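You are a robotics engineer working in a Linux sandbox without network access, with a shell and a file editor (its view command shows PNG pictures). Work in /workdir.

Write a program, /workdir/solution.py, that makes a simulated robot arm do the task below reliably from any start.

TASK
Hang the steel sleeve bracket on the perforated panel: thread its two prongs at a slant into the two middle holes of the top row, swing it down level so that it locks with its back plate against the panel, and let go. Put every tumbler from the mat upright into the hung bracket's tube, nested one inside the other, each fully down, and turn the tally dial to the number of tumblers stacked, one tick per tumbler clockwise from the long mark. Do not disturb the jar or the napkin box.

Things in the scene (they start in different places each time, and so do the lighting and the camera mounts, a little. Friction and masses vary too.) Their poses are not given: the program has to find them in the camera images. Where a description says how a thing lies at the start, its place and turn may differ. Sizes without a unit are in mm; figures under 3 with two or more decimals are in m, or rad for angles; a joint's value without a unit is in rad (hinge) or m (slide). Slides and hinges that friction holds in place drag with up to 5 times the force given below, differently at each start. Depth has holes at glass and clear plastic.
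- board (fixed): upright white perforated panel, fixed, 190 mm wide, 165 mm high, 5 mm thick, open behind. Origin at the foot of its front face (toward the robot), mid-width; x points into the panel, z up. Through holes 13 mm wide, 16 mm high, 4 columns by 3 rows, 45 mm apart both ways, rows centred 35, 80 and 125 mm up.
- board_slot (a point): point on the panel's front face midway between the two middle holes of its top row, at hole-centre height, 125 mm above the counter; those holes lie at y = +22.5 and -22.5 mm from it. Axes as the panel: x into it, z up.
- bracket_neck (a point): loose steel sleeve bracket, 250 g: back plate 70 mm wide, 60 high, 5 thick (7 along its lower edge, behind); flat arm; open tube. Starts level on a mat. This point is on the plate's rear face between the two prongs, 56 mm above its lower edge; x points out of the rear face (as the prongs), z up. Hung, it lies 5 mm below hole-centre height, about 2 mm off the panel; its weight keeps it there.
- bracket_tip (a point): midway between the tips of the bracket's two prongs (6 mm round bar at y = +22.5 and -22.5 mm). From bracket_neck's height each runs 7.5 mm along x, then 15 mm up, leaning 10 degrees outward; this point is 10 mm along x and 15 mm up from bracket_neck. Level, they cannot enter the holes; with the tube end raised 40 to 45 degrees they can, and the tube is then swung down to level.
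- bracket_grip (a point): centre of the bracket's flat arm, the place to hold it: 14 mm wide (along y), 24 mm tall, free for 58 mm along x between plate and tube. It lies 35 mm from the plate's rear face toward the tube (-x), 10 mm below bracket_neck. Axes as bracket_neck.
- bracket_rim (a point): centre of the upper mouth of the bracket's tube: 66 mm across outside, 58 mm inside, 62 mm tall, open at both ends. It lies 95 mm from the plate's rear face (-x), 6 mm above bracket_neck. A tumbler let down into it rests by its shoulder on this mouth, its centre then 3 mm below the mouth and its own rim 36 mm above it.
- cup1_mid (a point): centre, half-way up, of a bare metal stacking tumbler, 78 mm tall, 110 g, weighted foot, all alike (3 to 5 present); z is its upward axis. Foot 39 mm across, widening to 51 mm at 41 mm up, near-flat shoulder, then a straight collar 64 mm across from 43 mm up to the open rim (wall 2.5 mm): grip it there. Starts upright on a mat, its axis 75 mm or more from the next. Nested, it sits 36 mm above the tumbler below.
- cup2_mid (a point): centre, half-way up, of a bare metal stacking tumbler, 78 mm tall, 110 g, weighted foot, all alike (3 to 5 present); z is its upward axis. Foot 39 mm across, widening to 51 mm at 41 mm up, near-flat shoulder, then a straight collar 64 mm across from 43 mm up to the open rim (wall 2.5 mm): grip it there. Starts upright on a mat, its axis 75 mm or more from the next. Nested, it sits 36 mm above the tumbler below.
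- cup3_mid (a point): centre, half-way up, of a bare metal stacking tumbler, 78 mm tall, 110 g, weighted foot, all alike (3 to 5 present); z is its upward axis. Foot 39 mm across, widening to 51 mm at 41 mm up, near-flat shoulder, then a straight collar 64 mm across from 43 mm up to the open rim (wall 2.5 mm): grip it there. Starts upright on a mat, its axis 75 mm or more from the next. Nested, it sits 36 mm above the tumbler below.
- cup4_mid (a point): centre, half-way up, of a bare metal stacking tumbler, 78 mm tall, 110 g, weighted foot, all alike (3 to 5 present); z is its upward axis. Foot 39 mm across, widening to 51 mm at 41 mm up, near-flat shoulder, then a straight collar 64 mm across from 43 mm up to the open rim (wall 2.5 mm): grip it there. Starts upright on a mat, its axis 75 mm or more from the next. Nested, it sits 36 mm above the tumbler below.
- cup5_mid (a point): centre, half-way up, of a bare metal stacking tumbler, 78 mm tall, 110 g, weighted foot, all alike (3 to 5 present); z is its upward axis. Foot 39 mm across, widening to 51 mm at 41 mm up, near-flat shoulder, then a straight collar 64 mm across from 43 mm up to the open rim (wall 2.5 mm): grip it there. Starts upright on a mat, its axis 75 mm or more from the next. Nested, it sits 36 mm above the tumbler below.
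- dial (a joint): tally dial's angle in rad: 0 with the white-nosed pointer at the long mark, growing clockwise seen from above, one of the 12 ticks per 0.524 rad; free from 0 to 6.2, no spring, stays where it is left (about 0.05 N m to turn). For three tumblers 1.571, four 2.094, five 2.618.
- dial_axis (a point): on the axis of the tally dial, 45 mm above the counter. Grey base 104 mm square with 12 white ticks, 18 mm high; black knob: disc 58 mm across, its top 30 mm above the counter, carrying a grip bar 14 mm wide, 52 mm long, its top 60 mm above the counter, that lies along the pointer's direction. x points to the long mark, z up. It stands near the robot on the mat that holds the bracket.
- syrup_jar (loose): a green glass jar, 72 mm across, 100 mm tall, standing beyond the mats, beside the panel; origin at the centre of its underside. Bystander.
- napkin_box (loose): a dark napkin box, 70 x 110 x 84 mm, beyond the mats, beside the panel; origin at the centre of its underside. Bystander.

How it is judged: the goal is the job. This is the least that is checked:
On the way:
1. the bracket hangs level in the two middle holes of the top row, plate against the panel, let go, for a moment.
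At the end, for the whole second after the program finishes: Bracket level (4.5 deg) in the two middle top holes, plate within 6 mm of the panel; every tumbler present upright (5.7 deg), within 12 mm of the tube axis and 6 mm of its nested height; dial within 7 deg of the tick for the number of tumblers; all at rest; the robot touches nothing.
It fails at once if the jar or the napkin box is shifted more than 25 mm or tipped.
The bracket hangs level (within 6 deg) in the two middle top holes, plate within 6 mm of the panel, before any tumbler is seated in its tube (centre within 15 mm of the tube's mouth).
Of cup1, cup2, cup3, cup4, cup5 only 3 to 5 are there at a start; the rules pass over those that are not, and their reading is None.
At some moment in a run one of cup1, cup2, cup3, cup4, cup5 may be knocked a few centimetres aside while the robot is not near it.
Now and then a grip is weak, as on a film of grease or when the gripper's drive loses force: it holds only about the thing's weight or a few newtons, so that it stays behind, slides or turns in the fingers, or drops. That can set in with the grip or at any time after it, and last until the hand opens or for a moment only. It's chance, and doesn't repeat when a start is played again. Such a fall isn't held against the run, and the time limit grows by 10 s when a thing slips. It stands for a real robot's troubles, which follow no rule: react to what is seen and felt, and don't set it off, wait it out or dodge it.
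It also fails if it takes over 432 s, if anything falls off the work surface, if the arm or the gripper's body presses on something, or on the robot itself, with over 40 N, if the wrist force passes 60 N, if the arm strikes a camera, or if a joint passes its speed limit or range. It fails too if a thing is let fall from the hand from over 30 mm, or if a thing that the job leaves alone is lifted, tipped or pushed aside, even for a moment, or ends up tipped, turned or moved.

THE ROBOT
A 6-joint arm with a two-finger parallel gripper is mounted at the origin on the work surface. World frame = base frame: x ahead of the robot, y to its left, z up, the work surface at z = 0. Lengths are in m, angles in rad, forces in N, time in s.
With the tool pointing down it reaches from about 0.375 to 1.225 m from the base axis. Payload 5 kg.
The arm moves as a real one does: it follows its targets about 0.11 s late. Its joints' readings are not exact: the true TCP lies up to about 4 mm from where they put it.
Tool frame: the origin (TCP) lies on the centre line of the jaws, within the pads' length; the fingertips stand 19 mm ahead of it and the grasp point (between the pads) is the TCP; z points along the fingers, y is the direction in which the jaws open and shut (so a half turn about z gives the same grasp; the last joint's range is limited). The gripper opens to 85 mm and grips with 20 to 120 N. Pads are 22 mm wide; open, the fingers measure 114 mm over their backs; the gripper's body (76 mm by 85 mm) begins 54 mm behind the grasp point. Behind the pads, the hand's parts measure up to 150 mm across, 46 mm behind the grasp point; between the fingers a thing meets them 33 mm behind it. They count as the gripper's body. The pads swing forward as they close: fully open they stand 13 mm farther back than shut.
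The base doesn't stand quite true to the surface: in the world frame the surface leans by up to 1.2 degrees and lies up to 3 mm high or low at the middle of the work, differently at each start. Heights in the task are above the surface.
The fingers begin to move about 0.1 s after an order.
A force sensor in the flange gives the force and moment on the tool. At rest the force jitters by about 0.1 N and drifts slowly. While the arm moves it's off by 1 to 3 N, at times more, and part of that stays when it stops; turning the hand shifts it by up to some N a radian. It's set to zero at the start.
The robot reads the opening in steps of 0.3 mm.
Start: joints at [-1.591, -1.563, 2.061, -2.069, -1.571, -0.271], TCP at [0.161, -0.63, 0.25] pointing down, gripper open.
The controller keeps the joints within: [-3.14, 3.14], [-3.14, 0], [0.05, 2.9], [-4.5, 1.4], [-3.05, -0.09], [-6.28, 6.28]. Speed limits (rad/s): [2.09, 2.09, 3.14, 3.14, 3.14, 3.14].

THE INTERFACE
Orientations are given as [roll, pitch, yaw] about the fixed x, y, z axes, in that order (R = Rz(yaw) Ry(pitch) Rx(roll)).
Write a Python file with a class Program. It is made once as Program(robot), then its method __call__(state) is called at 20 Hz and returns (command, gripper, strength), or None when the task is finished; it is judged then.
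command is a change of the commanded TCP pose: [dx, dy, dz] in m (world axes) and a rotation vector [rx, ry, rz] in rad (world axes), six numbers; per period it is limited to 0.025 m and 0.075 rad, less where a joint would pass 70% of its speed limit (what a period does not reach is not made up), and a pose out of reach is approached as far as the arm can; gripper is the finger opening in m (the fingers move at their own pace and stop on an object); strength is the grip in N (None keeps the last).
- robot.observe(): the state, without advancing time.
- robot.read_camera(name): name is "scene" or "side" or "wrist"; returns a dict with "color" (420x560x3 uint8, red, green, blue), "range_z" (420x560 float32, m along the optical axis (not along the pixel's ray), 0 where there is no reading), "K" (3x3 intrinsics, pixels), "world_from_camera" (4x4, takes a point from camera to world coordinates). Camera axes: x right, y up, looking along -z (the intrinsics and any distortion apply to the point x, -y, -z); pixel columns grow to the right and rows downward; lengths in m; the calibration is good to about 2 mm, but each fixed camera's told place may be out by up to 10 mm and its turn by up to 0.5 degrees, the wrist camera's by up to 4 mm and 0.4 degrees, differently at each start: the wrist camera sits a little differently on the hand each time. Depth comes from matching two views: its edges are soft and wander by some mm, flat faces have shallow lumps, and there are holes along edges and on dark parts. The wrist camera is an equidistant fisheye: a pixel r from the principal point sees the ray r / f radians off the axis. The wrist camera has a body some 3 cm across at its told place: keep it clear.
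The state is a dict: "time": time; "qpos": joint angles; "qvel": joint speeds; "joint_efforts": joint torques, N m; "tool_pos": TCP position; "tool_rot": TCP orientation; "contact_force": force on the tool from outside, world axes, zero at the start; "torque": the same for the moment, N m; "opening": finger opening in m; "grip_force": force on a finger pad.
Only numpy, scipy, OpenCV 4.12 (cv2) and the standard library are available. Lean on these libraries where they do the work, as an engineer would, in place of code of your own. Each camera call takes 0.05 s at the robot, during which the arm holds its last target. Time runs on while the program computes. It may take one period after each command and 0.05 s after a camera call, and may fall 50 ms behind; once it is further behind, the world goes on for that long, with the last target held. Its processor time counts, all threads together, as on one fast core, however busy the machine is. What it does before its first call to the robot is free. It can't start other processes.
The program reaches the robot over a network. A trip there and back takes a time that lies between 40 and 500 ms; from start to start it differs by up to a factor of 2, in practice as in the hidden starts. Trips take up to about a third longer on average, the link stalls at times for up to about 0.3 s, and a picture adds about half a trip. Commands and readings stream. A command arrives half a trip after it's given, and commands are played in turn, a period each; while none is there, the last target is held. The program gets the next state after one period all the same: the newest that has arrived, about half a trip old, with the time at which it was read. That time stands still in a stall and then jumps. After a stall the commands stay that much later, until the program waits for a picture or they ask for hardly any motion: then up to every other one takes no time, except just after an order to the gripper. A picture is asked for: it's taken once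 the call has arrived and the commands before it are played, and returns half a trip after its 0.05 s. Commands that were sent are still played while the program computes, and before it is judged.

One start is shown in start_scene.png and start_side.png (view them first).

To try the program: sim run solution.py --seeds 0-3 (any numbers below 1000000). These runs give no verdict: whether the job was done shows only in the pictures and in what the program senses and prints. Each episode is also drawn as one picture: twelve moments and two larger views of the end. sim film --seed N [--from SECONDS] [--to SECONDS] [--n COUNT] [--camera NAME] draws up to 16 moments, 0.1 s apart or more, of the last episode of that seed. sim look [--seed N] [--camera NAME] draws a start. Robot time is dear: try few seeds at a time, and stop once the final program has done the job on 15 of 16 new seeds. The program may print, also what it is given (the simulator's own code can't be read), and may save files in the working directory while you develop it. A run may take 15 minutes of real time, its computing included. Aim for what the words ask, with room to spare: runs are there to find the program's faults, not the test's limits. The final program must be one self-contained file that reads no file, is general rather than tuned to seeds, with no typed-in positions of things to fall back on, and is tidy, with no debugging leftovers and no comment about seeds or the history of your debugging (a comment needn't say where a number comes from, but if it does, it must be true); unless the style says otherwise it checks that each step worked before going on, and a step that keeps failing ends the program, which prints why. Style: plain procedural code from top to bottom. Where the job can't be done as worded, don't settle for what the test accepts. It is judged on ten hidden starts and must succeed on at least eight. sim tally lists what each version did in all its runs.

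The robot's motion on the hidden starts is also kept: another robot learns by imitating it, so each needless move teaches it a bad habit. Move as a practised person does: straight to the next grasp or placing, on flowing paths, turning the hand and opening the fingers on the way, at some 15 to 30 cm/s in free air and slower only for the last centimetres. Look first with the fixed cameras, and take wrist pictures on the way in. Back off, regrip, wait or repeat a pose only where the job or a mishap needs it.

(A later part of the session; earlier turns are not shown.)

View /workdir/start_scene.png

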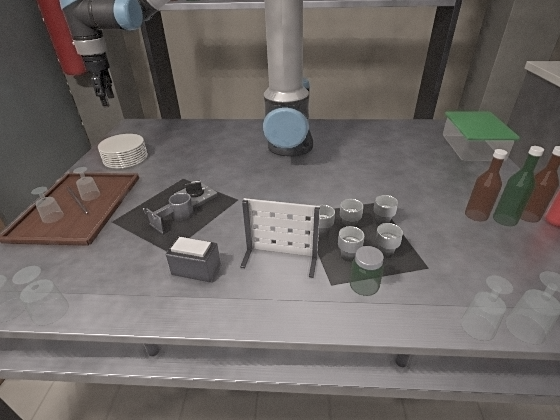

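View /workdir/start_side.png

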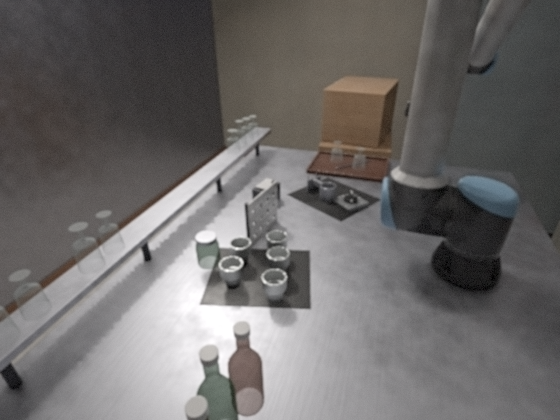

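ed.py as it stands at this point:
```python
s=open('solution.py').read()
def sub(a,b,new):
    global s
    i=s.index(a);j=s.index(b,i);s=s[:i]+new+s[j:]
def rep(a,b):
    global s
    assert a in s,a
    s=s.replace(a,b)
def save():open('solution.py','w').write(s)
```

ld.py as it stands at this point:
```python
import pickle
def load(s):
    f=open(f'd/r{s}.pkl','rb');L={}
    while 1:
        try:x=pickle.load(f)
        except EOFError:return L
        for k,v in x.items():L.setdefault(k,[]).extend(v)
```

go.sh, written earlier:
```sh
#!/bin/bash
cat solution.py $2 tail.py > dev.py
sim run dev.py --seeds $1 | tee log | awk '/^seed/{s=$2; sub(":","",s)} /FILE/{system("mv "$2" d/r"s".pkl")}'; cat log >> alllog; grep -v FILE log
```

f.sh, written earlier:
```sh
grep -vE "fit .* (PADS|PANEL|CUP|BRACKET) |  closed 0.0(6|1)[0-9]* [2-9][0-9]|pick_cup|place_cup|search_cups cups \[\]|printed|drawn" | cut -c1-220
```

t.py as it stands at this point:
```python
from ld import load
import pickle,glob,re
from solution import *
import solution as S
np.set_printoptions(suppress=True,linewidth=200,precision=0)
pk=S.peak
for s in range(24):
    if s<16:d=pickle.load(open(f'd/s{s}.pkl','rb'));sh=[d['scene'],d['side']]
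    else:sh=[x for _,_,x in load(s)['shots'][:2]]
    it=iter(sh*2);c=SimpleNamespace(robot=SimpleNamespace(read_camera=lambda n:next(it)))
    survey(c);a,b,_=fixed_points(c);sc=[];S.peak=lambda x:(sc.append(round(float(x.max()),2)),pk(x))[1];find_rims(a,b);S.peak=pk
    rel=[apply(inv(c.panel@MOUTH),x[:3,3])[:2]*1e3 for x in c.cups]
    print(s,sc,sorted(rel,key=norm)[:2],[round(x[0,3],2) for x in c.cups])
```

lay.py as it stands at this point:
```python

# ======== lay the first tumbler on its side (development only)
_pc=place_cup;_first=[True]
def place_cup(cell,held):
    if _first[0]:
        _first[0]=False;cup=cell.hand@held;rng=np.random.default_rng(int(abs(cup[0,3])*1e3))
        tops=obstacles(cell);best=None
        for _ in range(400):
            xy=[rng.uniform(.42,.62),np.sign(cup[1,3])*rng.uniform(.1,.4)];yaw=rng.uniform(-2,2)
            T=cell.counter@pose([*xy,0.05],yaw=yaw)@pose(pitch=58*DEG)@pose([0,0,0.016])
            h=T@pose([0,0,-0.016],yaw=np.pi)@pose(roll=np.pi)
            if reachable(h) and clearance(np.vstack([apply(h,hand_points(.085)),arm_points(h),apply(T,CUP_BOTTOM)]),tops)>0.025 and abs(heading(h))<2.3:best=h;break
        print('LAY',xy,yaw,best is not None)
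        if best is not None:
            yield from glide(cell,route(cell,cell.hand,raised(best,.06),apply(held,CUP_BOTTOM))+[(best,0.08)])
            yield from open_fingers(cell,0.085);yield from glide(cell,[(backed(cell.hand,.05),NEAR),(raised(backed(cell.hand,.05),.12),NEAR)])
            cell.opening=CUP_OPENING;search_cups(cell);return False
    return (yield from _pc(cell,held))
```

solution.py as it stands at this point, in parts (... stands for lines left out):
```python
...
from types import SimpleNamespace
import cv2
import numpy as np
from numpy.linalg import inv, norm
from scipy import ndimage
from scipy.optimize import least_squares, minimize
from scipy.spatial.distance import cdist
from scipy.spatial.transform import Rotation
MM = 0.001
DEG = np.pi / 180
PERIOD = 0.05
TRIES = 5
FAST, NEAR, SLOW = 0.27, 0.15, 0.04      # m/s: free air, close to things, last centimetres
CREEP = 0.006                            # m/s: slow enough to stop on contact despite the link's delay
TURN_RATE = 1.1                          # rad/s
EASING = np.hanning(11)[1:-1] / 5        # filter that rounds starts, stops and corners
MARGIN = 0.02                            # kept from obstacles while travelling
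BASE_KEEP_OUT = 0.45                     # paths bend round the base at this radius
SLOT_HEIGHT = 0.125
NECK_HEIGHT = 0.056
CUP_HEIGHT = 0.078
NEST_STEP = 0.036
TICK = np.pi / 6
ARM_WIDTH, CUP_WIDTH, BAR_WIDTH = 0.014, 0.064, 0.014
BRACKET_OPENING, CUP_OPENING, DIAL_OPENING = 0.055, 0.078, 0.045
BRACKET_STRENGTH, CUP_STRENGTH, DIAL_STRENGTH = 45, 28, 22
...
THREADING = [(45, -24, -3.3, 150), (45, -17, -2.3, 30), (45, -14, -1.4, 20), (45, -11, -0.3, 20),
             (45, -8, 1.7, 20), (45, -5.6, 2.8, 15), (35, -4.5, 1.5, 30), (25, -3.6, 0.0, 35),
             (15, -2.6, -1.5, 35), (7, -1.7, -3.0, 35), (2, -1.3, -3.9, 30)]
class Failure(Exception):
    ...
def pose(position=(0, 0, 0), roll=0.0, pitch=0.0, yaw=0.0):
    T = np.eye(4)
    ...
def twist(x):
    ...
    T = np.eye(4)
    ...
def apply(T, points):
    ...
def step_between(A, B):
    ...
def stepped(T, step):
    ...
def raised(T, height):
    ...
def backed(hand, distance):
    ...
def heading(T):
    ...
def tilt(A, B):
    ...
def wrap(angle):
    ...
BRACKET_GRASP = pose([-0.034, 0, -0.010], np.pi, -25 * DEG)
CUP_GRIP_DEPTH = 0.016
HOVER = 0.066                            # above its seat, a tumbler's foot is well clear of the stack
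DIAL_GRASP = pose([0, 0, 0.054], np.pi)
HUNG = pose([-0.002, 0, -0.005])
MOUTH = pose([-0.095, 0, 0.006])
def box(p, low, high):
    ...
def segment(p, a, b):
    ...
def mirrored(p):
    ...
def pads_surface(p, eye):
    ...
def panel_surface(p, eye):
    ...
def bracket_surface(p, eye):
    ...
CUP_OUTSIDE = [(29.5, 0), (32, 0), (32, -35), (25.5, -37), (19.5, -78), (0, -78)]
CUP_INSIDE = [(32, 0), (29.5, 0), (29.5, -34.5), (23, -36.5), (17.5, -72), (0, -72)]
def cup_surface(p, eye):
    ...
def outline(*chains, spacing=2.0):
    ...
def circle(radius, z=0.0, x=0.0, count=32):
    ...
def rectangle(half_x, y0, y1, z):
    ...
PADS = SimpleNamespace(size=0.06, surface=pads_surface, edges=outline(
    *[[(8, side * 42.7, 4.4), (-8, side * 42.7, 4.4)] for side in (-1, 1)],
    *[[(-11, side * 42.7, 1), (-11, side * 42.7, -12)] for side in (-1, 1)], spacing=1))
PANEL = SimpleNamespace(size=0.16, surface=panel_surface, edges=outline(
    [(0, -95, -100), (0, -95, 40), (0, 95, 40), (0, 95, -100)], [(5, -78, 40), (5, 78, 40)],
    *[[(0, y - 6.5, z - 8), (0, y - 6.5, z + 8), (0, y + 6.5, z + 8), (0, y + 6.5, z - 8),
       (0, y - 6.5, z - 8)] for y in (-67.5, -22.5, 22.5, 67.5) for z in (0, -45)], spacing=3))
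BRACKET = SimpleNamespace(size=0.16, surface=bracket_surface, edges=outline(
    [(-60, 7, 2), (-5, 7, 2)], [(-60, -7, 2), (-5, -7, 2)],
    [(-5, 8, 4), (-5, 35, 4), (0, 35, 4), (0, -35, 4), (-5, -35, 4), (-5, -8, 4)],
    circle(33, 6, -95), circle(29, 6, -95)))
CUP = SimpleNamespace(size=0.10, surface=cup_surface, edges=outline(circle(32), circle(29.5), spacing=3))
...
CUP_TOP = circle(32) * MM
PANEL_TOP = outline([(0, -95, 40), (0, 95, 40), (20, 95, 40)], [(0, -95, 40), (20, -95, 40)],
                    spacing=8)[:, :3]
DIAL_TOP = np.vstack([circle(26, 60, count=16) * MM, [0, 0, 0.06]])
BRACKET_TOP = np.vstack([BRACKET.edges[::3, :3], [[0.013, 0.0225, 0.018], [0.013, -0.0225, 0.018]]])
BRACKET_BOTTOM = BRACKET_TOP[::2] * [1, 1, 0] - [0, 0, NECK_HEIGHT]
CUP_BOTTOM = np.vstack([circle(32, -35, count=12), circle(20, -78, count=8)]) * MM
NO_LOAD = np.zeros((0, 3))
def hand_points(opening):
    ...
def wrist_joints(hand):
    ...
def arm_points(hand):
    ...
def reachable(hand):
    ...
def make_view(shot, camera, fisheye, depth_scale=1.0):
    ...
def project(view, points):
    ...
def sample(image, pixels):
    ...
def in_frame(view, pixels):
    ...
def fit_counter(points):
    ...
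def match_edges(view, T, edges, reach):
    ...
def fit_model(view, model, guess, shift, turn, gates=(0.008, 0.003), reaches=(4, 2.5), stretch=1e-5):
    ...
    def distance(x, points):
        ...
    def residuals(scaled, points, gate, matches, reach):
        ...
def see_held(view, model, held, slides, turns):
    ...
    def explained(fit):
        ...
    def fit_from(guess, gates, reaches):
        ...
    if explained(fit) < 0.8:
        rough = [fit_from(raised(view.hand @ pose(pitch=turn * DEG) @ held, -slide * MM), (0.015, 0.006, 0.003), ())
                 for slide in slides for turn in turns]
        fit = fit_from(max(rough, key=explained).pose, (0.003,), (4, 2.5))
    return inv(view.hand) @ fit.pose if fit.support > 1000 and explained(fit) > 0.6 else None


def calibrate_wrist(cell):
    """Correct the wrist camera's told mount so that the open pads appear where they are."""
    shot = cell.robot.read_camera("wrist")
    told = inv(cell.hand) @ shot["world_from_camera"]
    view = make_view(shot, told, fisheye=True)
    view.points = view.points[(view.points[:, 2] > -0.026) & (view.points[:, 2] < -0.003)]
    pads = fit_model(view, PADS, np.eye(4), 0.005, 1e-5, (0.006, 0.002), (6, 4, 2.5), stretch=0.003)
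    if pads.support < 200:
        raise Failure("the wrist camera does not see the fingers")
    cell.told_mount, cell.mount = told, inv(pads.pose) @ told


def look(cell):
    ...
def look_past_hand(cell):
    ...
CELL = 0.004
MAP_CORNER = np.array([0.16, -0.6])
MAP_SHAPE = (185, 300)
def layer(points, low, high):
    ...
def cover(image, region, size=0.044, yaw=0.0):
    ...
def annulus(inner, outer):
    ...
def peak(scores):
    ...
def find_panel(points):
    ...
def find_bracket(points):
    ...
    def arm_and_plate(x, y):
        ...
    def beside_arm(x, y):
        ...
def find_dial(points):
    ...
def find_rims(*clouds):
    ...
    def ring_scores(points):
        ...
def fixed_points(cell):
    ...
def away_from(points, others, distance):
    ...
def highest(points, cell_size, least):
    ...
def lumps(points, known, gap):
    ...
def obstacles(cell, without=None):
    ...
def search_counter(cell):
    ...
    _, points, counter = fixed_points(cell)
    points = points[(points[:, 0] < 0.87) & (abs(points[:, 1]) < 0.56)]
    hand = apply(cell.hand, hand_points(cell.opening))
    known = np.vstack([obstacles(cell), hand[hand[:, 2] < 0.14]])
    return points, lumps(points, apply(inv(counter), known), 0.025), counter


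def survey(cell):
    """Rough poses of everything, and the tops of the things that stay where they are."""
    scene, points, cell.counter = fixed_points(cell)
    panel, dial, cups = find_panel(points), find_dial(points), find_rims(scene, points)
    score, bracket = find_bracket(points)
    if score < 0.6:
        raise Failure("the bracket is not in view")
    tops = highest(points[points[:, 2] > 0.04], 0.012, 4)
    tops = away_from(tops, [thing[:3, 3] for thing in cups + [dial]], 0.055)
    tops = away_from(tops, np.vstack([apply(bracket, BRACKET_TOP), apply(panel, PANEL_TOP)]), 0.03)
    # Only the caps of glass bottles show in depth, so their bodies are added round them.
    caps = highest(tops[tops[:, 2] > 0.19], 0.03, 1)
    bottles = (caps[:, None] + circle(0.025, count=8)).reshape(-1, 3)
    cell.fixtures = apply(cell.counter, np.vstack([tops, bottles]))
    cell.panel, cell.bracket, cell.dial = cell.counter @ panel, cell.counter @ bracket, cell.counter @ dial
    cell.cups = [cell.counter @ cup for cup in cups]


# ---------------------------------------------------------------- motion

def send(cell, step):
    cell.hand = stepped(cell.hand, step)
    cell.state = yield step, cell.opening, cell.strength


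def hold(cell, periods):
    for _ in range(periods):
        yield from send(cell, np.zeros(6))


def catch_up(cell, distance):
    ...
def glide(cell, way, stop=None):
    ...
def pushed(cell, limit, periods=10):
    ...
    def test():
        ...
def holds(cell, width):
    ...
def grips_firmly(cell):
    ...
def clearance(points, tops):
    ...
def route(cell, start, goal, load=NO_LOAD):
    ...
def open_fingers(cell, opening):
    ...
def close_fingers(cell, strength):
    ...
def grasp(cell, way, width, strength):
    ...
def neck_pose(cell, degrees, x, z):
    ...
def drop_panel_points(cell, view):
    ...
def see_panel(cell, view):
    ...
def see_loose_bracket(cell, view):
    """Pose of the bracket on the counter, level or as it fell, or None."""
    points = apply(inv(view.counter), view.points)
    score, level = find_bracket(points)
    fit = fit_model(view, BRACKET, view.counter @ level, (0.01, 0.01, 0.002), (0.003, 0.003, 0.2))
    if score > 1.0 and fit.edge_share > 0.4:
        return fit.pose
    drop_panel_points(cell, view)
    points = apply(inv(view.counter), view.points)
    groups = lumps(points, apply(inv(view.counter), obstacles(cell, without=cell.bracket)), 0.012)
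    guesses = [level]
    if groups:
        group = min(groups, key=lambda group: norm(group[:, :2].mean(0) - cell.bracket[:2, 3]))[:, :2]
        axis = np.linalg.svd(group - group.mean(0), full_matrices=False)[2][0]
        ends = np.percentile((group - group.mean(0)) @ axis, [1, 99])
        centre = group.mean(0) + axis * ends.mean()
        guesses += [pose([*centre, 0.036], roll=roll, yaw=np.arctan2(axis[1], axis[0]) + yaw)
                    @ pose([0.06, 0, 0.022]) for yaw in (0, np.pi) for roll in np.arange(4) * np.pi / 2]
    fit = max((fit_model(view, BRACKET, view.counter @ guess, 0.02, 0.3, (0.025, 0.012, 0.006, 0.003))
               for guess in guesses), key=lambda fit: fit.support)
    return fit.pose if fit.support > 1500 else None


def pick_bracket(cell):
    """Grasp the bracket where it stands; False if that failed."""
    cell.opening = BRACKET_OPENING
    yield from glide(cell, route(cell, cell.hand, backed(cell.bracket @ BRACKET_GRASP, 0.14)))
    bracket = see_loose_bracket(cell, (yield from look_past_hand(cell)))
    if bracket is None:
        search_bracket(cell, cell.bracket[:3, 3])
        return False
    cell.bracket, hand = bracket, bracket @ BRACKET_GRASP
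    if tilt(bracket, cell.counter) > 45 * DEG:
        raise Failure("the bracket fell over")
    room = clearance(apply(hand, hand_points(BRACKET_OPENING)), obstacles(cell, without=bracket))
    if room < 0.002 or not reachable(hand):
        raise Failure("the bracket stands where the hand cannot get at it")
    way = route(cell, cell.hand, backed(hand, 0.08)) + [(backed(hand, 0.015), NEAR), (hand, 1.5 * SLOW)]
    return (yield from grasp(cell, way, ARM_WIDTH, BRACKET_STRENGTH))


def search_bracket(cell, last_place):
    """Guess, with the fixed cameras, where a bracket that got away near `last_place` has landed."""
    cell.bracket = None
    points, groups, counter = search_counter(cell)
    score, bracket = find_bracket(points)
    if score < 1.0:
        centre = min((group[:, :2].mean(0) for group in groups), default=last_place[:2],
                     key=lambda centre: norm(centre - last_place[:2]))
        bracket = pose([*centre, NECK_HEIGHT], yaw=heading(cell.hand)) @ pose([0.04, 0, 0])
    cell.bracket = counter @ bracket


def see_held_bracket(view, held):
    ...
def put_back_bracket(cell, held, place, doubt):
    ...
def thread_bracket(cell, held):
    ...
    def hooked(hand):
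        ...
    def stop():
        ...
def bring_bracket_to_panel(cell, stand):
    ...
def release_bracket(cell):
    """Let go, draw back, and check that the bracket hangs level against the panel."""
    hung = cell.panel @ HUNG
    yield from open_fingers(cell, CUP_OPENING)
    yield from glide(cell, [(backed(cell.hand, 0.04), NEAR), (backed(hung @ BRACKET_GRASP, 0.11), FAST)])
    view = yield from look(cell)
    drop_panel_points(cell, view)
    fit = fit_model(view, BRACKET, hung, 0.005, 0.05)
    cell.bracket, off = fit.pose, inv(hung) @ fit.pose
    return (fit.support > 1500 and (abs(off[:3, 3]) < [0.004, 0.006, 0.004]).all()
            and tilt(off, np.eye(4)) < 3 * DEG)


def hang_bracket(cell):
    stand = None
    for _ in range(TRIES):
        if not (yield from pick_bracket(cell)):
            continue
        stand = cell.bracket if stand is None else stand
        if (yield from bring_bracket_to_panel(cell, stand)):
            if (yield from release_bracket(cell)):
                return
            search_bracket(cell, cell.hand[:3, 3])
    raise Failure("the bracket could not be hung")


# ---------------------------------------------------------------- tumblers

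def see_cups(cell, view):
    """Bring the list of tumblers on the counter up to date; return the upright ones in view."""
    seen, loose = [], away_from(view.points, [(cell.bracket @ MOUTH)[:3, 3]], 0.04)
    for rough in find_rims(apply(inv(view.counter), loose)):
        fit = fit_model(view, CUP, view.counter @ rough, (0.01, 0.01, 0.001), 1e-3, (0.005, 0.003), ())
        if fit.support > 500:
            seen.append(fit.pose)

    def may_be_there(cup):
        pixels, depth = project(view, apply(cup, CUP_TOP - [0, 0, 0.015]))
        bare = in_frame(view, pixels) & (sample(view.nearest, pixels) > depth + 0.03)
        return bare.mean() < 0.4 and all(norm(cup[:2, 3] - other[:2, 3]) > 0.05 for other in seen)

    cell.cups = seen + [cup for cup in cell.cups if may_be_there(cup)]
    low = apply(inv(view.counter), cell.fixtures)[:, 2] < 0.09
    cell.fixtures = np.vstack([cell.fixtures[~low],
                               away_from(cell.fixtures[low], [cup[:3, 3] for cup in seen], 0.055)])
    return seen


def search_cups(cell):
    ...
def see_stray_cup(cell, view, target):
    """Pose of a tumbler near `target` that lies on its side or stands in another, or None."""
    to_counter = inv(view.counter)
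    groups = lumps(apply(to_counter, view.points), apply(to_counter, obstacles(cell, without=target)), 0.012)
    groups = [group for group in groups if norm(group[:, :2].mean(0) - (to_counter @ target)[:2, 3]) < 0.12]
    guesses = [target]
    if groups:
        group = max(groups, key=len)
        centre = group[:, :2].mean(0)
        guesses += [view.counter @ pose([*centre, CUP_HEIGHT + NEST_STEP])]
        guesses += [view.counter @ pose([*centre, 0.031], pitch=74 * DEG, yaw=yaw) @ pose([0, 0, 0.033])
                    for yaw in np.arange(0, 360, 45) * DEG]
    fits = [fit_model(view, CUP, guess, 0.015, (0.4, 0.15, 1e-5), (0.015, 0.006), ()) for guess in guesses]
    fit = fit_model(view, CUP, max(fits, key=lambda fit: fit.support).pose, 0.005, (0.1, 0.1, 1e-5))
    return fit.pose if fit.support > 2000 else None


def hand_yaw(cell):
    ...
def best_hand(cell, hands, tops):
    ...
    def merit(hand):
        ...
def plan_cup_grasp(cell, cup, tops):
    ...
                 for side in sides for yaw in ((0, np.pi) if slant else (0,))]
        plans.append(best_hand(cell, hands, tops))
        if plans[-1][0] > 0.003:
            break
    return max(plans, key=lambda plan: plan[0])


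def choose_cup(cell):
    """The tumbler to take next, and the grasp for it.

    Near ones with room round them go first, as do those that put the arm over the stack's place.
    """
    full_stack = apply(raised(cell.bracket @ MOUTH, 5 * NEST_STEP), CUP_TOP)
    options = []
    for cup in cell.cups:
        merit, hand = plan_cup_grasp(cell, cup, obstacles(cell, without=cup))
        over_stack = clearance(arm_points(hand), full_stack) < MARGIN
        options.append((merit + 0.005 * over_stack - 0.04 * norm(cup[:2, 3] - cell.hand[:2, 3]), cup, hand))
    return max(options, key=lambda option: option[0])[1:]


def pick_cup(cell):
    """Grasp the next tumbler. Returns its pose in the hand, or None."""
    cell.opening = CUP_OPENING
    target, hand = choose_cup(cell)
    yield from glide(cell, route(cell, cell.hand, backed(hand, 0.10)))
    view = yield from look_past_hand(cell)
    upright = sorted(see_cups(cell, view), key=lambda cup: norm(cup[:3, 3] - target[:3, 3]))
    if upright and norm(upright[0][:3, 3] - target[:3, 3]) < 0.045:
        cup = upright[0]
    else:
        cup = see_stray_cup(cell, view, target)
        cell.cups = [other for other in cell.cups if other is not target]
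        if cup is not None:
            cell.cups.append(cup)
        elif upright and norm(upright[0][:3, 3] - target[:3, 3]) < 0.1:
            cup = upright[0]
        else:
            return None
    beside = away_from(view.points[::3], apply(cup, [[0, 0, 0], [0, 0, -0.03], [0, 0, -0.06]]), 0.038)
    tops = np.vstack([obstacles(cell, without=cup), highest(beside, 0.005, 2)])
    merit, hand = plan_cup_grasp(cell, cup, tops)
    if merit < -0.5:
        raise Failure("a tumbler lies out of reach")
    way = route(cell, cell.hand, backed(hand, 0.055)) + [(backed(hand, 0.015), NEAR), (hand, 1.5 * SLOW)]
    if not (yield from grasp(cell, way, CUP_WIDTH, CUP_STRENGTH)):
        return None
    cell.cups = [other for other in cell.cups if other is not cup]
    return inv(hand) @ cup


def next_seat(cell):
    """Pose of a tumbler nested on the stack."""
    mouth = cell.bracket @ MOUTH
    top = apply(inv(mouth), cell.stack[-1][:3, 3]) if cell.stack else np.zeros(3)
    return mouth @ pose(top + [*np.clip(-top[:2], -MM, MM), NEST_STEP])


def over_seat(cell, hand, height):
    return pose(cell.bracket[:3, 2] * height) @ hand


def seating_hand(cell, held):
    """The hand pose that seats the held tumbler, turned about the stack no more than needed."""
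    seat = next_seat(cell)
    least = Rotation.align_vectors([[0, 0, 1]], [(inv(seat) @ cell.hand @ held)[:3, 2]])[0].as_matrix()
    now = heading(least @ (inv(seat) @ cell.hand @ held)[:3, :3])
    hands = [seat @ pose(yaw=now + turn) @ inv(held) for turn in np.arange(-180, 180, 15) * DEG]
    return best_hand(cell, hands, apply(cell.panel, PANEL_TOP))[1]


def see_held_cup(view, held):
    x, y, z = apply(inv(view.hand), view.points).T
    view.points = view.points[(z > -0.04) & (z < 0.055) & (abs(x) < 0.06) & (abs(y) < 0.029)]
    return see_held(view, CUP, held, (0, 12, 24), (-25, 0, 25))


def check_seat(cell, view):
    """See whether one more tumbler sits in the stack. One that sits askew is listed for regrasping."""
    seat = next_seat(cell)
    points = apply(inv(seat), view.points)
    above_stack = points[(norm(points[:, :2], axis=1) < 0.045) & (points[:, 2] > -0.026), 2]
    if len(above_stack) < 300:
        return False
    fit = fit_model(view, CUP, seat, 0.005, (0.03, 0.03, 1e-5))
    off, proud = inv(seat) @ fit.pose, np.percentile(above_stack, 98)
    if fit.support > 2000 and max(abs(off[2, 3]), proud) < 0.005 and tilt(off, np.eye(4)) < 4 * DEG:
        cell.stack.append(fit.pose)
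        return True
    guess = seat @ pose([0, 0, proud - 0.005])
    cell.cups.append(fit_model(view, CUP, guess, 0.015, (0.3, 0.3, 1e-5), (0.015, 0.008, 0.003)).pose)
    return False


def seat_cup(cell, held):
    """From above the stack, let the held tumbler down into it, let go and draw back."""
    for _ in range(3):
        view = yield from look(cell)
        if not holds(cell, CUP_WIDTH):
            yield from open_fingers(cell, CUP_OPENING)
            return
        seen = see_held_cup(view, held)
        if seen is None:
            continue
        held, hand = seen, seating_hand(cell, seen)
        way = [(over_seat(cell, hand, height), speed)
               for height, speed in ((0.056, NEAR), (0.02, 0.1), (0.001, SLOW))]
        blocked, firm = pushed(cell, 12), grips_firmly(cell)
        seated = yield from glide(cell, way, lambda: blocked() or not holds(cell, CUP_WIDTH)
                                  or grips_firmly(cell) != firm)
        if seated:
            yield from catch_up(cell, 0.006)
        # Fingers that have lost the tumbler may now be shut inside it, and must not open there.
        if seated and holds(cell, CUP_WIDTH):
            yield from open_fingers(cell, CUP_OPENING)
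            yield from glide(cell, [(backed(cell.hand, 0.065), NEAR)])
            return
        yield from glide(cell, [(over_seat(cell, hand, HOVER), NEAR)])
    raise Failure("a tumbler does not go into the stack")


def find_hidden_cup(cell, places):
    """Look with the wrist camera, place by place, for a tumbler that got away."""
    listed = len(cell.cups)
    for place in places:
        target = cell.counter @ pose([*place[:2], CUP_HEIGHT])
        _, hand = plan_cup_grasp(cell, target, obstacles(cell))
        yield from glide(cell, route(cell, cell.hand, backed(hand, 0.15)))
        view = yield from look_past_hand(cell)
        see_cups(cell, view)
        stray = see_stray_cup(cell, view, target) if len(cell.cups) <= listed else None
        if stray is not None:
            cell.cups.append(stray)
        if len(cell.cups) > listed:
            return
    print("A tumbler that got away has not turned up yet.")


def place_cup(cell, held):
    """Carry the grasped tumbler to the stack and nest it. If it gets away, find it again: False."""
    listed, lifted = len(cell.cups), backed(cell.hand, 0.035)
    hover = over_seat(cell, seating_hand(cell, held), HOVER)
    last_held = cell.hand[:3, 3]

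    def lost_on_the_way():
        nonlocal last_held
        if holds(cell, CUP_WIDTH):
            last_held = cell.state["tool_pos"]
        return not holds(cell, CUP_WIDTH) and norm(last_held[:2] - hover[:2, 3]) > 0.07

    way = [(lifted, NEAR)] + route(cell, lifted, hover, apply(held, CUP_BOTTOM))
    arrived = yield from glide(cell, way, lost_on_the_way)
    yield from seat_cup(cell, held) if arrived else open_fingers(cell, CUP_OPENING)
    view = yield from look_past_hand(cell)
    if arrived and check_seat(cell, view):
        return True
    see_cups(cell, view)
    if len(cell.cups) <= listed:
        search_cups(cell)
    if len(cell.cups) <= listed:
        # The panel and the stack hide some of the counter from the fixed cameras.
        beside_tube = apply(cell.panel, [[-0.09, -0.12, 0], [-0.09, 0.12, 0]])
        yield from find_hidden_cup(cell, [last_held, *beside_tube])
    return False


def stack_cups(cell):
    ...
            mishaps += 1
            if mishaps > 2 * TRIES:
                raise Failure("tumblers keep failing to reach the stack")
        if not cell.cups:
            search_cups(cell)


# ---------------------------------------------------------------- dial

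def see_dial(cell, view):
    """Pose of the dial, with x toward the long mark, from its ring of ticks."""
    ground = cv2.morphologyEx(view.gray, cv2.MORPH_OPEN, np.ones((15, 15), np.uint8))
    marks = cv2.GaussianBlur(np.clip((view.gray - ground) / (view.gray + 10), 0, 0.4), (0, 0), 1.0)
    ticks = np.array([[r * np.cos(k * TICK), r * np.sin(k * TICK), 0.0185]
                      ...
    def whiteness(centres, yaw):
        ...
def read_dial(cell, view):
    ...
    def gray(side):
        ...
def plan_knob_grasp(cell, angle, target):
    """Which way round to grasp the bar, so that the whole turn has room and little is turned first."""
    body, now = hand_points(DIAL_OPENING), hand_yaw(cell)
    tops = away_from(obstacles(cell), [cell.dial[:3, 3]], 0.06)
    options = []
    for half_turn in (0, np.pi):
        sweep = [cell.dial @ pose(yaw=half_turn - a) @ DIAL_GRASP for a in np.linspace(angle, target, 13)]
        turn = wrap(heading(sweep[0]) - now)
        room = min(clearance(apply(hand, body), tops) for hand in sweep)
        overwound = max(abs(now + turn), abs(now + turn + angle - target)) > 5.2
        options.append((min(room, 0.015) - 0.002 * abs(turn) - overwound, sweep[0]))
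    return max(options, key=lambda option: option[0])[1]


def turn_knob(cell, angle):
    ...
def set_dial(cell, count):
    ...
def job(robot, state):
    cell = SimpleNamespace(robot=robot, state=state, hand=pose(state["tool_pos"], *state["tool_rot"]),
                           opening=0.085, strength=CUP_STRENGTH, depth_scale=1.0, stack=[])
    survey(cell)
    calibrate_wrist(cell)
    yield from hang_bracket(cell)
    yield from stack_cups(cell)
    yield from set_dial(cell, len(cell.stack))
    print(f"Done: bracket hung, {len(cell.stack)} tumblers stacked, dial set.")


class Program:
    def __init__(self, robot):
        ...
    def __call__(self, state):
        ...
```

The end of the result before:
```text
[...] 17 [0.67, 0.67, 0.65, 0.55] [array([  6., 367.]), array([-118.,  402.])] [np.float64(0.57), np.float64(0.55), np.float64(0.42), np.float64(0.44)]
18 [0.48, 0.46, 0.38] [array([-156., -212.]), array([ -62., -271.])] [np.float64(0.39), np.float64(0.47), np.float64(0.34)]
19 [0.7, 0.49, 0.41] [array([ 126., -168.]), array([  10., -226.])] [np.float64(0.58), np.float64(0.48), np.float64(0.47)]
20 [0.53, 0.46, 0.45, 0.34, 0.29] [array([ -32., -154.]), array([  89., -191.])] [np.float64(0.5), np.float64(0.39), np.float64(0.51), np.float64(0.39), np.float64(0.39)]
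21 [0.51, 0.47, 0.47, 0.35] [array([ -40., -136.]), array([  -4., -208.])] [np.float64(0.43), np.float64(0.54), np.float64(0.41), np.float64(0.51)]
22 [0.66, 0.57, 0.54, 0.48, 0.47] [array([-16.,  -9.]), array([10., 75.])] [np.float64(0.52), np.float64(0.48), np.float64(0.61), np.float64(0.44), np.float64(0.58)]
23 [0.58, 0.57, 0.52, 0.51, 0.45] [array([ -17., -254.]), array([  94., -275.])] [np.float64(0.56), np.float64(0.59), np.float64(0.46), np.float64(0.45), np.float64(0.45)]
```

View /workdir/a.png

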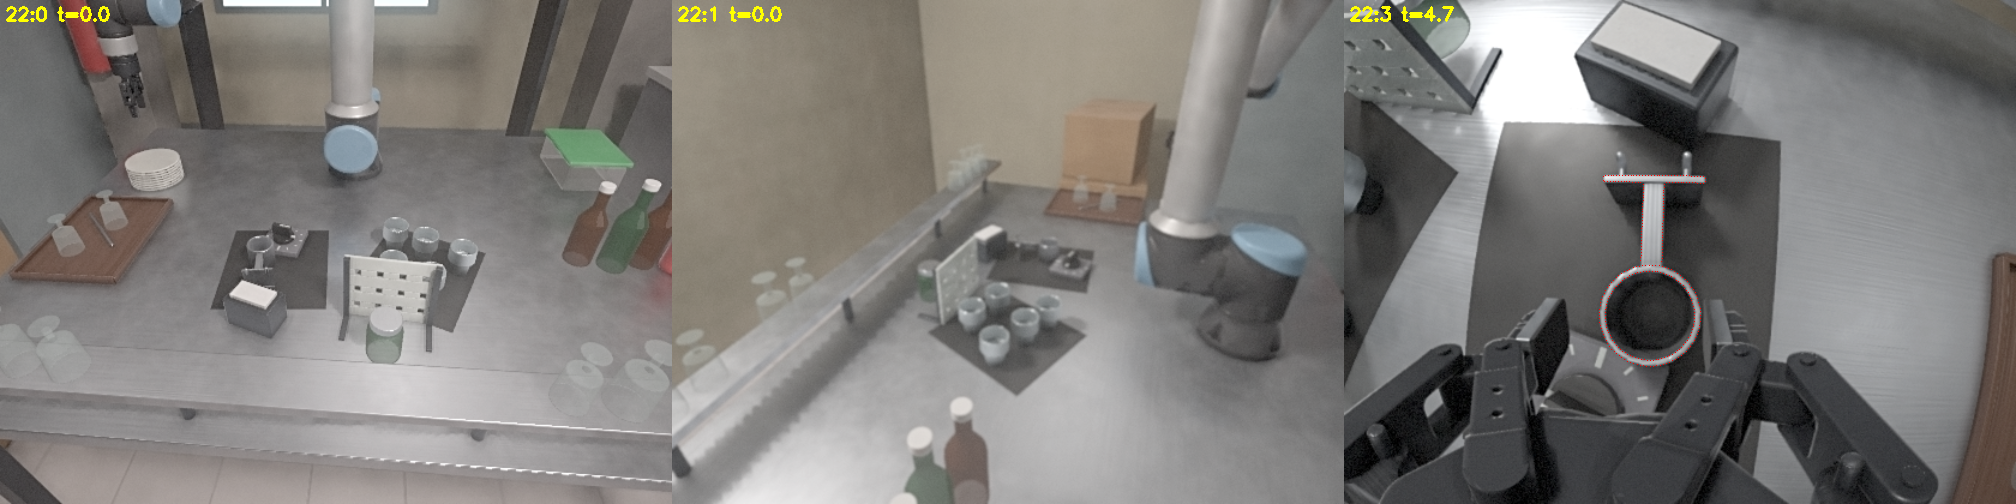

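```bash
cd /workdir; python3 - <<'E'
from ed import *
sub("def survey(cell):","# ---------------------------------------------------------------- motion",'''def survey(cell):
    """Rough poses of everything, and the tops of the things that stay where they are."""
    scene, points, cell.counter = fixed_points(cell)
    panel, dial, cups = find_panel(points), find_dial(points), find_rims(scene, points)
    score, bracket = find_bracket(points)
    if score < 0.6:
        raise Failure("the bracket is not in view")
    known = np.vstack([apply(bracket, BRACKET_TOP), apply(panel, PANEL_TOP), apply(dial, DIAL_TOP)]
                      + [apply(cup, CUP_TOP) for cup in cups])
    # A tumbler half hidden by the panel shows no ring, only a lump of its height and width.
    for lump in lumps(points, known, 0.02):
        low, high = np.percentile(lump, [3, 97], axis=0)
        if 0.062 < high[2] < 0.086 and (high - low).max() < 0.085:
            cups.append(pose([*lump[:, :2].mean(0), CUP_HEIGHT]))
    tops = away_from(highest(points[points[:, 2] > 0.04], 0.012, 4), known, 0.03)
    tops = away_from(tops, [cup[:3, 3] for cup in cups], 0.055)
    # Only the caps of glass bottles show in depth, so their bodies are added round them.
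    caps = highest(tops[tops[:, 2] > 0.19], 0.03, 1)
    bottles = (caps[:, None] + circle(0.025, count=8)).reshape(-1, 3)
    cell.fixtures = apply(cell.counter, np.vstack([tops, bottles]))
    cell.panel, cell.bracket, cell.dial = cell.counter @ panel, cell.counter @ bracket, cell.counter @ dial
    cell.cups = [cell.counter @ cup for cup in cups]


''')
rep('''    return fit.pose if fit.support > 1500 else None


def pick_bracket''','''    matches = fit.edge_share > 0.4 or tilt(fit.pose, view.counter) > 45 * DEG
    return fit.pose if fit.support > 1500 and matches else None


def pick_bracket''')
rep("search_bracket(cell, cell.bracket[:3, 3])","search_bracket(cell, (cell.bracket @ BRACKET_GRASP)[:3, 3])")
rep("yaw=heading(cell.hand)) @ pose([0.04, 0, 0])","yaw=heading(cell.hand)) @ pose([-BRACKET_GRASP[0, 3], 0, 0])")
rep('''    """Let go, draw back, and check that the bracket hangs level against the panel."""''','''    """Let go, draw back, and check that the bracket hangs level against the panel. False if it fell."""''')
sub("    cell.bracket, off = fit.pose, inv(hung)","def hang_bracket(",'''    if fit.support < 1500:
        return False
    cell.bracket, off = fit.pose, inv(hung) @ fit.pose
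    if (abs(off[:3, 3]) > [0.004, 0.006, 0.004]).any() or tilt(fit.pose, hung) > 4 * DEG:
        raise Failure("the bracket is on the panel but does not hang level against it")
    return True


''')
sub("def see_cups(","    def may_be_there",'''def is_cup(view, cup):
    """Whether a tumbler at this pose accounts for most of what is seen in and just round it."""
    points = apply(inv(cup), view.points)
    points = points[(norm(points[:, :2], axis=1) < 0.036) & (abs(points[:, 2] + 0.033) < 0.045)]
    on_surface = cup_surface(points, apply(inv(cup), view.camera[:3, 3])) < 0.0025
    return len(points) > 600 and on_surface.mean() > 0.85


def see_cups(cell, view):
    """Bring the list of tumblers on the counter up to date; return the upright ones in view."""
    loose = away_from(view.points, [(cell.bracket @ MOUTH)[:3, 3]], 0.04)
    fits = [fit_model(view, CUP, view.counter @ rough, (0.01, 0.01, 0.001), 1e-3, (0.005, 0.003), ())
            for rough in find_rims(apply(inv(view.counter), loose))]
    seen = [fit.pose for fit in fits if is_cup(view, fit.pose)]

''')
rep("    return fit.pose if fit.support > 2000 else None\n\n\ndef hand_yaw","    return fit.pose if fit.support > 1500 and is_cup(view, fit.pose) else None\n\n\ndef hand_yaw")
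rep("def choose_cup(cell):","def choose_cup(cell, cups):")
rep("raised(cell.bracket @ MOUTH, 5 * NEST_STEP)","raised(cell.panel @ HUNG @ MOUTH, 5 * NEST_STEP)")
rep("    options = []\n    for cup in cell.cups:\n","    options = []\n    for cup in cups:\n")
rep('''def pick_cup(cell):
    """Grasp the next tumbler.''','''def pick_cup(cell, cups):
    """Grasp one of these tumblers.''')
rep("choose_cup(cell)\n","choose_cup(cell, cups)\n")
sub("def over_seat(","def see_held_cup(",'''def seating_hand(cell, held, seat, height):
    """The hand pose that holds the tumbler this high over its seat, turned no more than needed."""
    cup = (inv(seat) @ cell.hand @ held)[:3, :3]
    now = heading(Rotation.align_vectors([[0, 0, 1]], [cup[:, 2]])[0].as_matrix() @ cup)
    hands = [seat @ pose(yaw=now + turn) @ inv(held) for turn in np.arange(-180, 180, 15) * DEG]
    tops = away_from(obstacles(cell), [seat[:3, 3]], 0.045)
    return pose(seat[:3, 2] * height) @ best_hand(cell, hands, tops)[1]


''')
sub("def check_seat(","def seat_cup(",'''def check_stack(cell, view):
    """See whether one more tumbler sits in the stack. One that sits askew is listed for regrasping."""
    seat = next_seat(cell)
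    points = apply(inv(seat), view.points)
    above_stack = points[(norm(points[:, :2], axis=1) < 0.045) & (points[:, 2] > -0.026), 2]
    if len(above_stack) < 300:
        return False
    fit = fit_model(view, CUP, seat, 0.005, (0.03, 0.03, 1e-5))
    off, proud = inv(seat) @ fit.pose, np.percentile(above_stack, 98)
    if fit.support > 2000 and max(abs(off[2, 3]), proud) < 0.005 and tilt(fit.pose, seat) < 4 * DEG:
        cell.stack.append(fit.pose)
        return True
    guess = seat @ pose([0, 0, proud - 0.005])
    cell.cups.append(fit_model(view, CUP, guess, 0.015, (0.3, 0.3, 1e-5), (0.015, 0.008, 0.003)).pose)
    return False


''')
sub("def seat_cup(","def find_hidden_cup(",'''def seat_cup(cell, held, seat):
    """From above its seat, let the held tumbler down onto it, let go and draw back."""
    for _ in range(3):
        view = yield from look(cell)
        if not holds(cell, CUP_WIDTH):
            yield from open_fingers(cell, CUP_OPENING)
            return
        seen = see_held_cup(view, held)
        if seen is None:
            continue
        held, hand = seen, seating_hand(cell, seen, seat, 0.001)
        way = [(pose(seat[:3, 2] * height) @ hand, speed)
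               for height, speed in ((0.055, NEAR), (0.019, 0.1), (0.0, SLOW))]
        blocked, firm = pushed(cell, 12), grips_firmly(cell)
        seated = yield from glide(cell, way, lambda: blocked() or not holds(cell, CUP_WIDTH)
                                  or grips_firmly(cell) != firm)
        if seated:
            yield from catch_up(cell, 0.006)
        # Fingers that have lost the tumbler may now be shut inside it, and must not open there.
        if seated and holds(cell, CUP_WIDTH):
            yield from open_fingers(cell, CUP_OPENING)
            yield from glide(cell, [(backed(cell.hand, 0.065), NEAR)])
            return
        yield from glide(cell, [(raised(hand, HOVER), NEAR)])
    raise Failure("a tumbler does not go down onto its seat")


''')
sub("def place_cup(","# ---------------------------------------------------------------- dial",'''def place_cup(cell, held, aside=None):
    """Nest the grasped tumbler in the stack, or stand it at the pose `aside`. True if it is nested.

    Otherwise it is found again, wherever it is, and put back on the list.
    """
    seat = next_seat(cell) if aside is None else aside
    listed, lifted, last_held = len(cell.cups), backed(cell.hand, 0.035), cell.hand[:3, 3]
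    hover = seating_hand(cell, held, seat, HOVER)

    def lost_on_the_way():
        nonlocal last_held
        if holds(cell, CUP_WIDTH):
            last_held = cell.state["tool_pos"]
        return not holds(cell, CUP_WIDTH) and norm(last_held[:2] - hover[:2, 3]) > 0.07

    way = [(lifted, NEAR)] + route(cell, lifted, hover, apply(held, CUP_BOTTOM))
    arrived = yield from glide(cell, way, lost_on_the_way)
    if arrived:
        yield from seat_cup(cell, held, seat)
    else:
        yield from open_fingers(cell, CUP_OPENING)
    view = yield from look_past_hand(cell)
    if arrived and aside is None and check_stack(cell, view):
        return True
    see_cups(cell, view)
    if len(cell.cups) <= listed:
        search_cups(cell)
    if len(cell.cups) <= listed:
        # The panel and the stack hide some of the counter from the fixed cameras.
        beside_tube = apply(cell.panel, [[-0.09, -0.12, 0], [-0.09, 0.12, 0]])
        yield from find_hidden_cup(cell, [last_held, *beside_tube])
    return False


def free_spot(cell):
    """The pose for a tumbler on the counter, nearest to the hand, that is in nothing's way."""
    spots = np.mgrid[0.3:0.66:0.02, -0.44:0.45:0.02, CUP_HEIGHT:1].reshape(3, -1).T
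    spots = apply(cell.counter, spots[norm(spots[:, :2], axis=1) > BASE_KEEP_OUT])
    roomy = [apply(cell.panel, PANEL_TOP), apply(cell.panel @ HUNG, BRACKET_TOP),
             apply(cell.bracket, BRACKET_TOP), apply(cell.dial, DIAL_TOP)]
    spots = away_from(away_from(spots, obstacles(cell), 0.065), np.vstack(roomy), 0.1)
    if not len(spots):
        raise Failure("there is no room to stand a tumbler aside")
    spot = cell.counter.copy()
    spot[:3, 3] = spots[norm(spots - cell.hand[:3, 3], axis=1).argmin()]
    return spot


def clear_hanging_space(cell):
    """Stand aside any tumbler that the bracket would come down on."""
    for _ in range(TRIES):
        bracket = apply(cell.panel @ HUNG, BRACKET_TOP)[:, :2]
        in_the_way = [cup for cup in cell.cups if norm(bracket - cup[:2, 3], axis=1).min() < 0.045]
        if not in_the_way:
            return
        held = yield from pick_cup(cell, in_the_way)
        if held is not None:
            yield from place_cup(cell, held, aside=free_spot(cell))
    raise Failure("a tumbler stays in the bracket's way")


def stack_cups(cell):
    mishaps = 0
    while cell.cups:
        held = yield from pick_cup(cell, cell.cups)
        if held is None or not (yield from place_cup(cell, held)):
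            mishaps += 1
            if mishaps > 2 * TRIES:
                raise Failure("tumblers keep failing to reach the stack")
        if not cell.cups:
            search_cups(cell)


''')
rep('''    yield from hang_bracket(cell)
    yield from stack_cups(cell)
    yield from set_dial(cell, len(cell.stack))
''','''    # The dial comes last, unless the stack would then leave the hand no room to turn it.
    tally = None
    if norm((cell.panel @ HUNG @ MOUTH - cell.dial)[:2, 3]) < 0.135:
        tally = len(cell.cups)
        yield from set_dial(cell, tally)
    yield from clear_hanging_space(cell)
    yield from hang_bracket(cell)
    yield from stack_cups(cell)
    if tally != len(cell.stack):
        yield from set_dial(cell, len(cell.stack))
''')
save()
E
cat > t.py <<'E'
from ld import load
import pickle,time
src=open('solution.py').read().replace("    return len(points) > 600 and","    R.append((round(float(on_surface.mean()),2) if len(points) else 0,len(points)))\n    return len(points) > 600 and");exec(src)
np.set_printoptions(suppress=True,linewidth=200,precision=0)
def run(g):
    try:
        next(g)
        while 1:g.send(c.state)
    except StopIteration as e:return e.value
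truth=[4,4,5,4,3,3,3,3,5,4,4,4,3,4,3,4,5,4,3,4,5,4,5,5];o=[]
for s in range(24):
    if s<16:d=pickle.load(open(f'd/s{s}.pkl','rb'));sh=[d['scene'],d['side']]
    else:sh=[x for _,_,x in load(s)['shots'][:2]]
    it=iter(sh*2);c=SimpleNamespace(robot=SimpleNamespace(read_camera=lambda n:next(it)))
    survey(c);o.append(len(c.cups)-truth[s])
print(o)
for s in (0,2,8,12,13,16,19,20,23):
    L=load(s);sh=[x for _,_,x in L['shots']];it=iter(sh);st=L['states'][0][0];R=[]
    c=SimpleNamespace(robot=SimpleNamespace(read_camera=lambda n:next(it),observe=lambda:st),state=st,hand=pose(st["tool_pos"],*st["tool_rot"]),depth_scale=1.,stack=[],opening=.085,strength=1)
    survey(c);calibrate_wrist(c)
    k=[f[0] for f in L['fits'] if f[1]=='PANEL'][0];it=iter(sh[k:]);see_panel(c,run(look(c)));c.bracket=c.panel@HUNG
    for k in sorted({f[0] for f in L['fits'] if f[1]=='CUP'}):
        it=iter(sh[k:]);v=run(look_past_hand(c))
        if v.hand[2,3]<0.19:see_cups(c,v)
        fs=[f for f in L['fits'] if f[0]==k]
        if len(fs)>8:print('stray',is_cup(v,fs[-1][3]),R.pop())
    print(s,sorted(R))
E
python3 t.py
```

```text
[0, 0, 0, 0, 0, 0, 0, 0, 0, 0, 0, 0, 0, 0, 0, 0, 0, 0, 0, 0, 0, 0, 0, 0]
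0 [(0.99, 1312), (0.99, 1882), (0.99, 4459), (0.99, 4569), (1.0, 3476), (1.0, 4266), (1.0, 4270), (1.0, 4336), (1.0, 4492)]
2 [(0.98, 1476), (0.98, 1610), (0.98, 1789), (0.98, 3054), (0.99, 2186), (0.99, 4272), (0.99, 4284), (0.99, 4573), (0.99, 4665), (0.99, 4753), (1.0, 4219), (1.0, 4296), (1.0, 4522)]
8 [(0.97, 1602), (0.98, 4470), (0.98, 4521), (0.99, 1893), (0.99, 2149), (0.99, 2587), (0.99, 3781), (0.99, 4252), (0.99, 4321), (0.99, 4334), (0.99, 4344), (0.99, 4597), (1.0, 4628)]
12 []
13 []
16 [(0.97, 1974), (0.98, 1633), (0.98, 3732), (0.99, 1152), (0.99, 1373), (0.99, 4233), (0.99, 4281), (0.99, 4430), (1.0, 4213), (1.0, 4243), (1.0, 4448), (1.0, 4492), (1.0, 4500)]
19 [(0.98, 1435), (0.98, 2327), (0.99, 4118), (0.99, 4852), (1.0, 4179), (1.0, 4184), (1.0, 4194), (1.0, 4227), (1.0, 4413)]
stray False (0.56, 7320)
20 [(0.49, 2213), (0.99, 1269), (0.99, 4195), (0.99, 4266), (0.99, 4293), (0.99, 4382), (0.99, 4535), (0.99, 4577), (0.99, 4647), (0.99, 4723), (0.99, 4789), (1.0, 4175), (1.0, 4232), (1.0, 4233), (1.0, 4238), (1.0, 4493)]
23 [(0.98, 1839), (0.98, 1911), (0.99, 1745), (0.99, 3247), (0.99, 4424), (0.99, 4579), (0.99, 4657), (0.99, 4817), (1.0, 4311), (1.0, 4351), (1.0, 4373), (1.0, 4377), (1.0, 4495)]
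```

```bash
cd /workdir; python3 - <<'E'
from ed import *
rep('''        else:
            return None
    beside''','''        else:
            there = view.points[norm(view.points[:, :2] - target[:2, 3], axis=1) < 0.06]
            there = away_from(there[there[:, 2] > target[2, 3] - 0.04], obstacles(cell), 0.015)
            cell.fixtures = np.vstack([cell.fixtures, highest(there, 0.012, 10)])
            return None
    beside''')
rep('''    calibrate_wrist(cell)
    # The''','''    calibrate_wrist(cell)
    counted = len(cell.cups)
    # The''')
rep('''        tally = len(cell.cups)
''','''        tally = counted
''')
rep('''    print(f"Done: bracket hung, {len(cell.stack)} tumblers stacked, dial set.")''','''    if len(cell.stack) < counted:
        raise Failure(f"only {len(cell.stack)} of the {counted} tumblers seen at the start are stacked")
    print(f"Done: bracket hung, {len(cell.stack)} tumblers stacked, dial set.")''')
rep('''    print("A tumbler that got away has not turned up yet.")
''','')
save()
E
sed -i 's/^def place_cup(cell,held):/def place_cup(cell,held,aside=None):/' lay.py
./go.sh 20,22 | bash f.sh;  ./go.sh 24 lay.py | bash f.sh
```

```text
seed 20: ran (92.42 s, 3.56 s of it while the program computed)
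  peaks (forces smoothed over 0.04 s; joint_speed as a share of its limit): {'wrist_N': 21.18, 'joint_speed': 0.41}
       0.0 pick_bracket
      12.3 thread_bracket
      66.0  guarded False maxF 10.5
      76.5 set_dial
      80.7  dial 316.5 [391.1 254.5  -4.   -0.2  -0.4 -13.2]
      88.9  dial 152.0 [391.1 254.5  -4.   -0.2  -0.4 -13.2]
    Done: bracket hung, 5 tumblers stacked, dial set.
    weak at [65.0]
seed 22: ran (90.27 s, 3.44 s of it while the program computed)
  peaks (forces smoothed over 0.04 s; joint_speed as a share of its limit): {'wrist_N': 11.66, 'joint_speed': 0.48}
      13.5 pick_bracket
      21.3 thread_bracket
      76.1 set_dial
      80.0  dial 278.0 [ 446.7 -165.2    1.     0.2    0.4   -8.7]
      86.8  dial 150.0 [ 446.7 -165.2    1.     0.2    0.4   -8.7]
    Done: bracket hung, 5 tumblers stacked, dial set.
    weak at []
2 run
seed 24: ran (90.18 s, 3.47 s of it while the program computed)
  peaks (forces smoothed over 0.04 s; joint_speed as a share of its limit): {'wrist_N': 8.68, 'joint_speed': 0.67}
       0.0 pick_bracket
      11.4 thread_bracket
    LAY [0.5053693782398188, np.float64(-0.2577440408792427)] 1.9180938850822709 True
      26.3 search_cups cups [array([ 452. , -401.9,   70.1,    1.6,   -0.6,    0. ]), array([ 327. , -376.9,   71.4,    0.6,   -0.8,   -0. ]), array([ 378.9, -300.9,   73. ,    0.6,   -0.8,   -0. ]), array([ 512.4, -261.
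      29.2 see_stray_cup cups [ 491.4 -226.    35.2   17.6   72.6  129.5]
      74.4 set_dial
      78.6  dial 304.5 [458.1 212.7   2.6   1.4   0.1 -28. ]
      86.5  dial 120.5 [458.1 212.7   2.6   1.4   0.1 -28. ]
    Done: bracket hung, 4 tumblers stacked, dial set.
    weak at []
1 run
```

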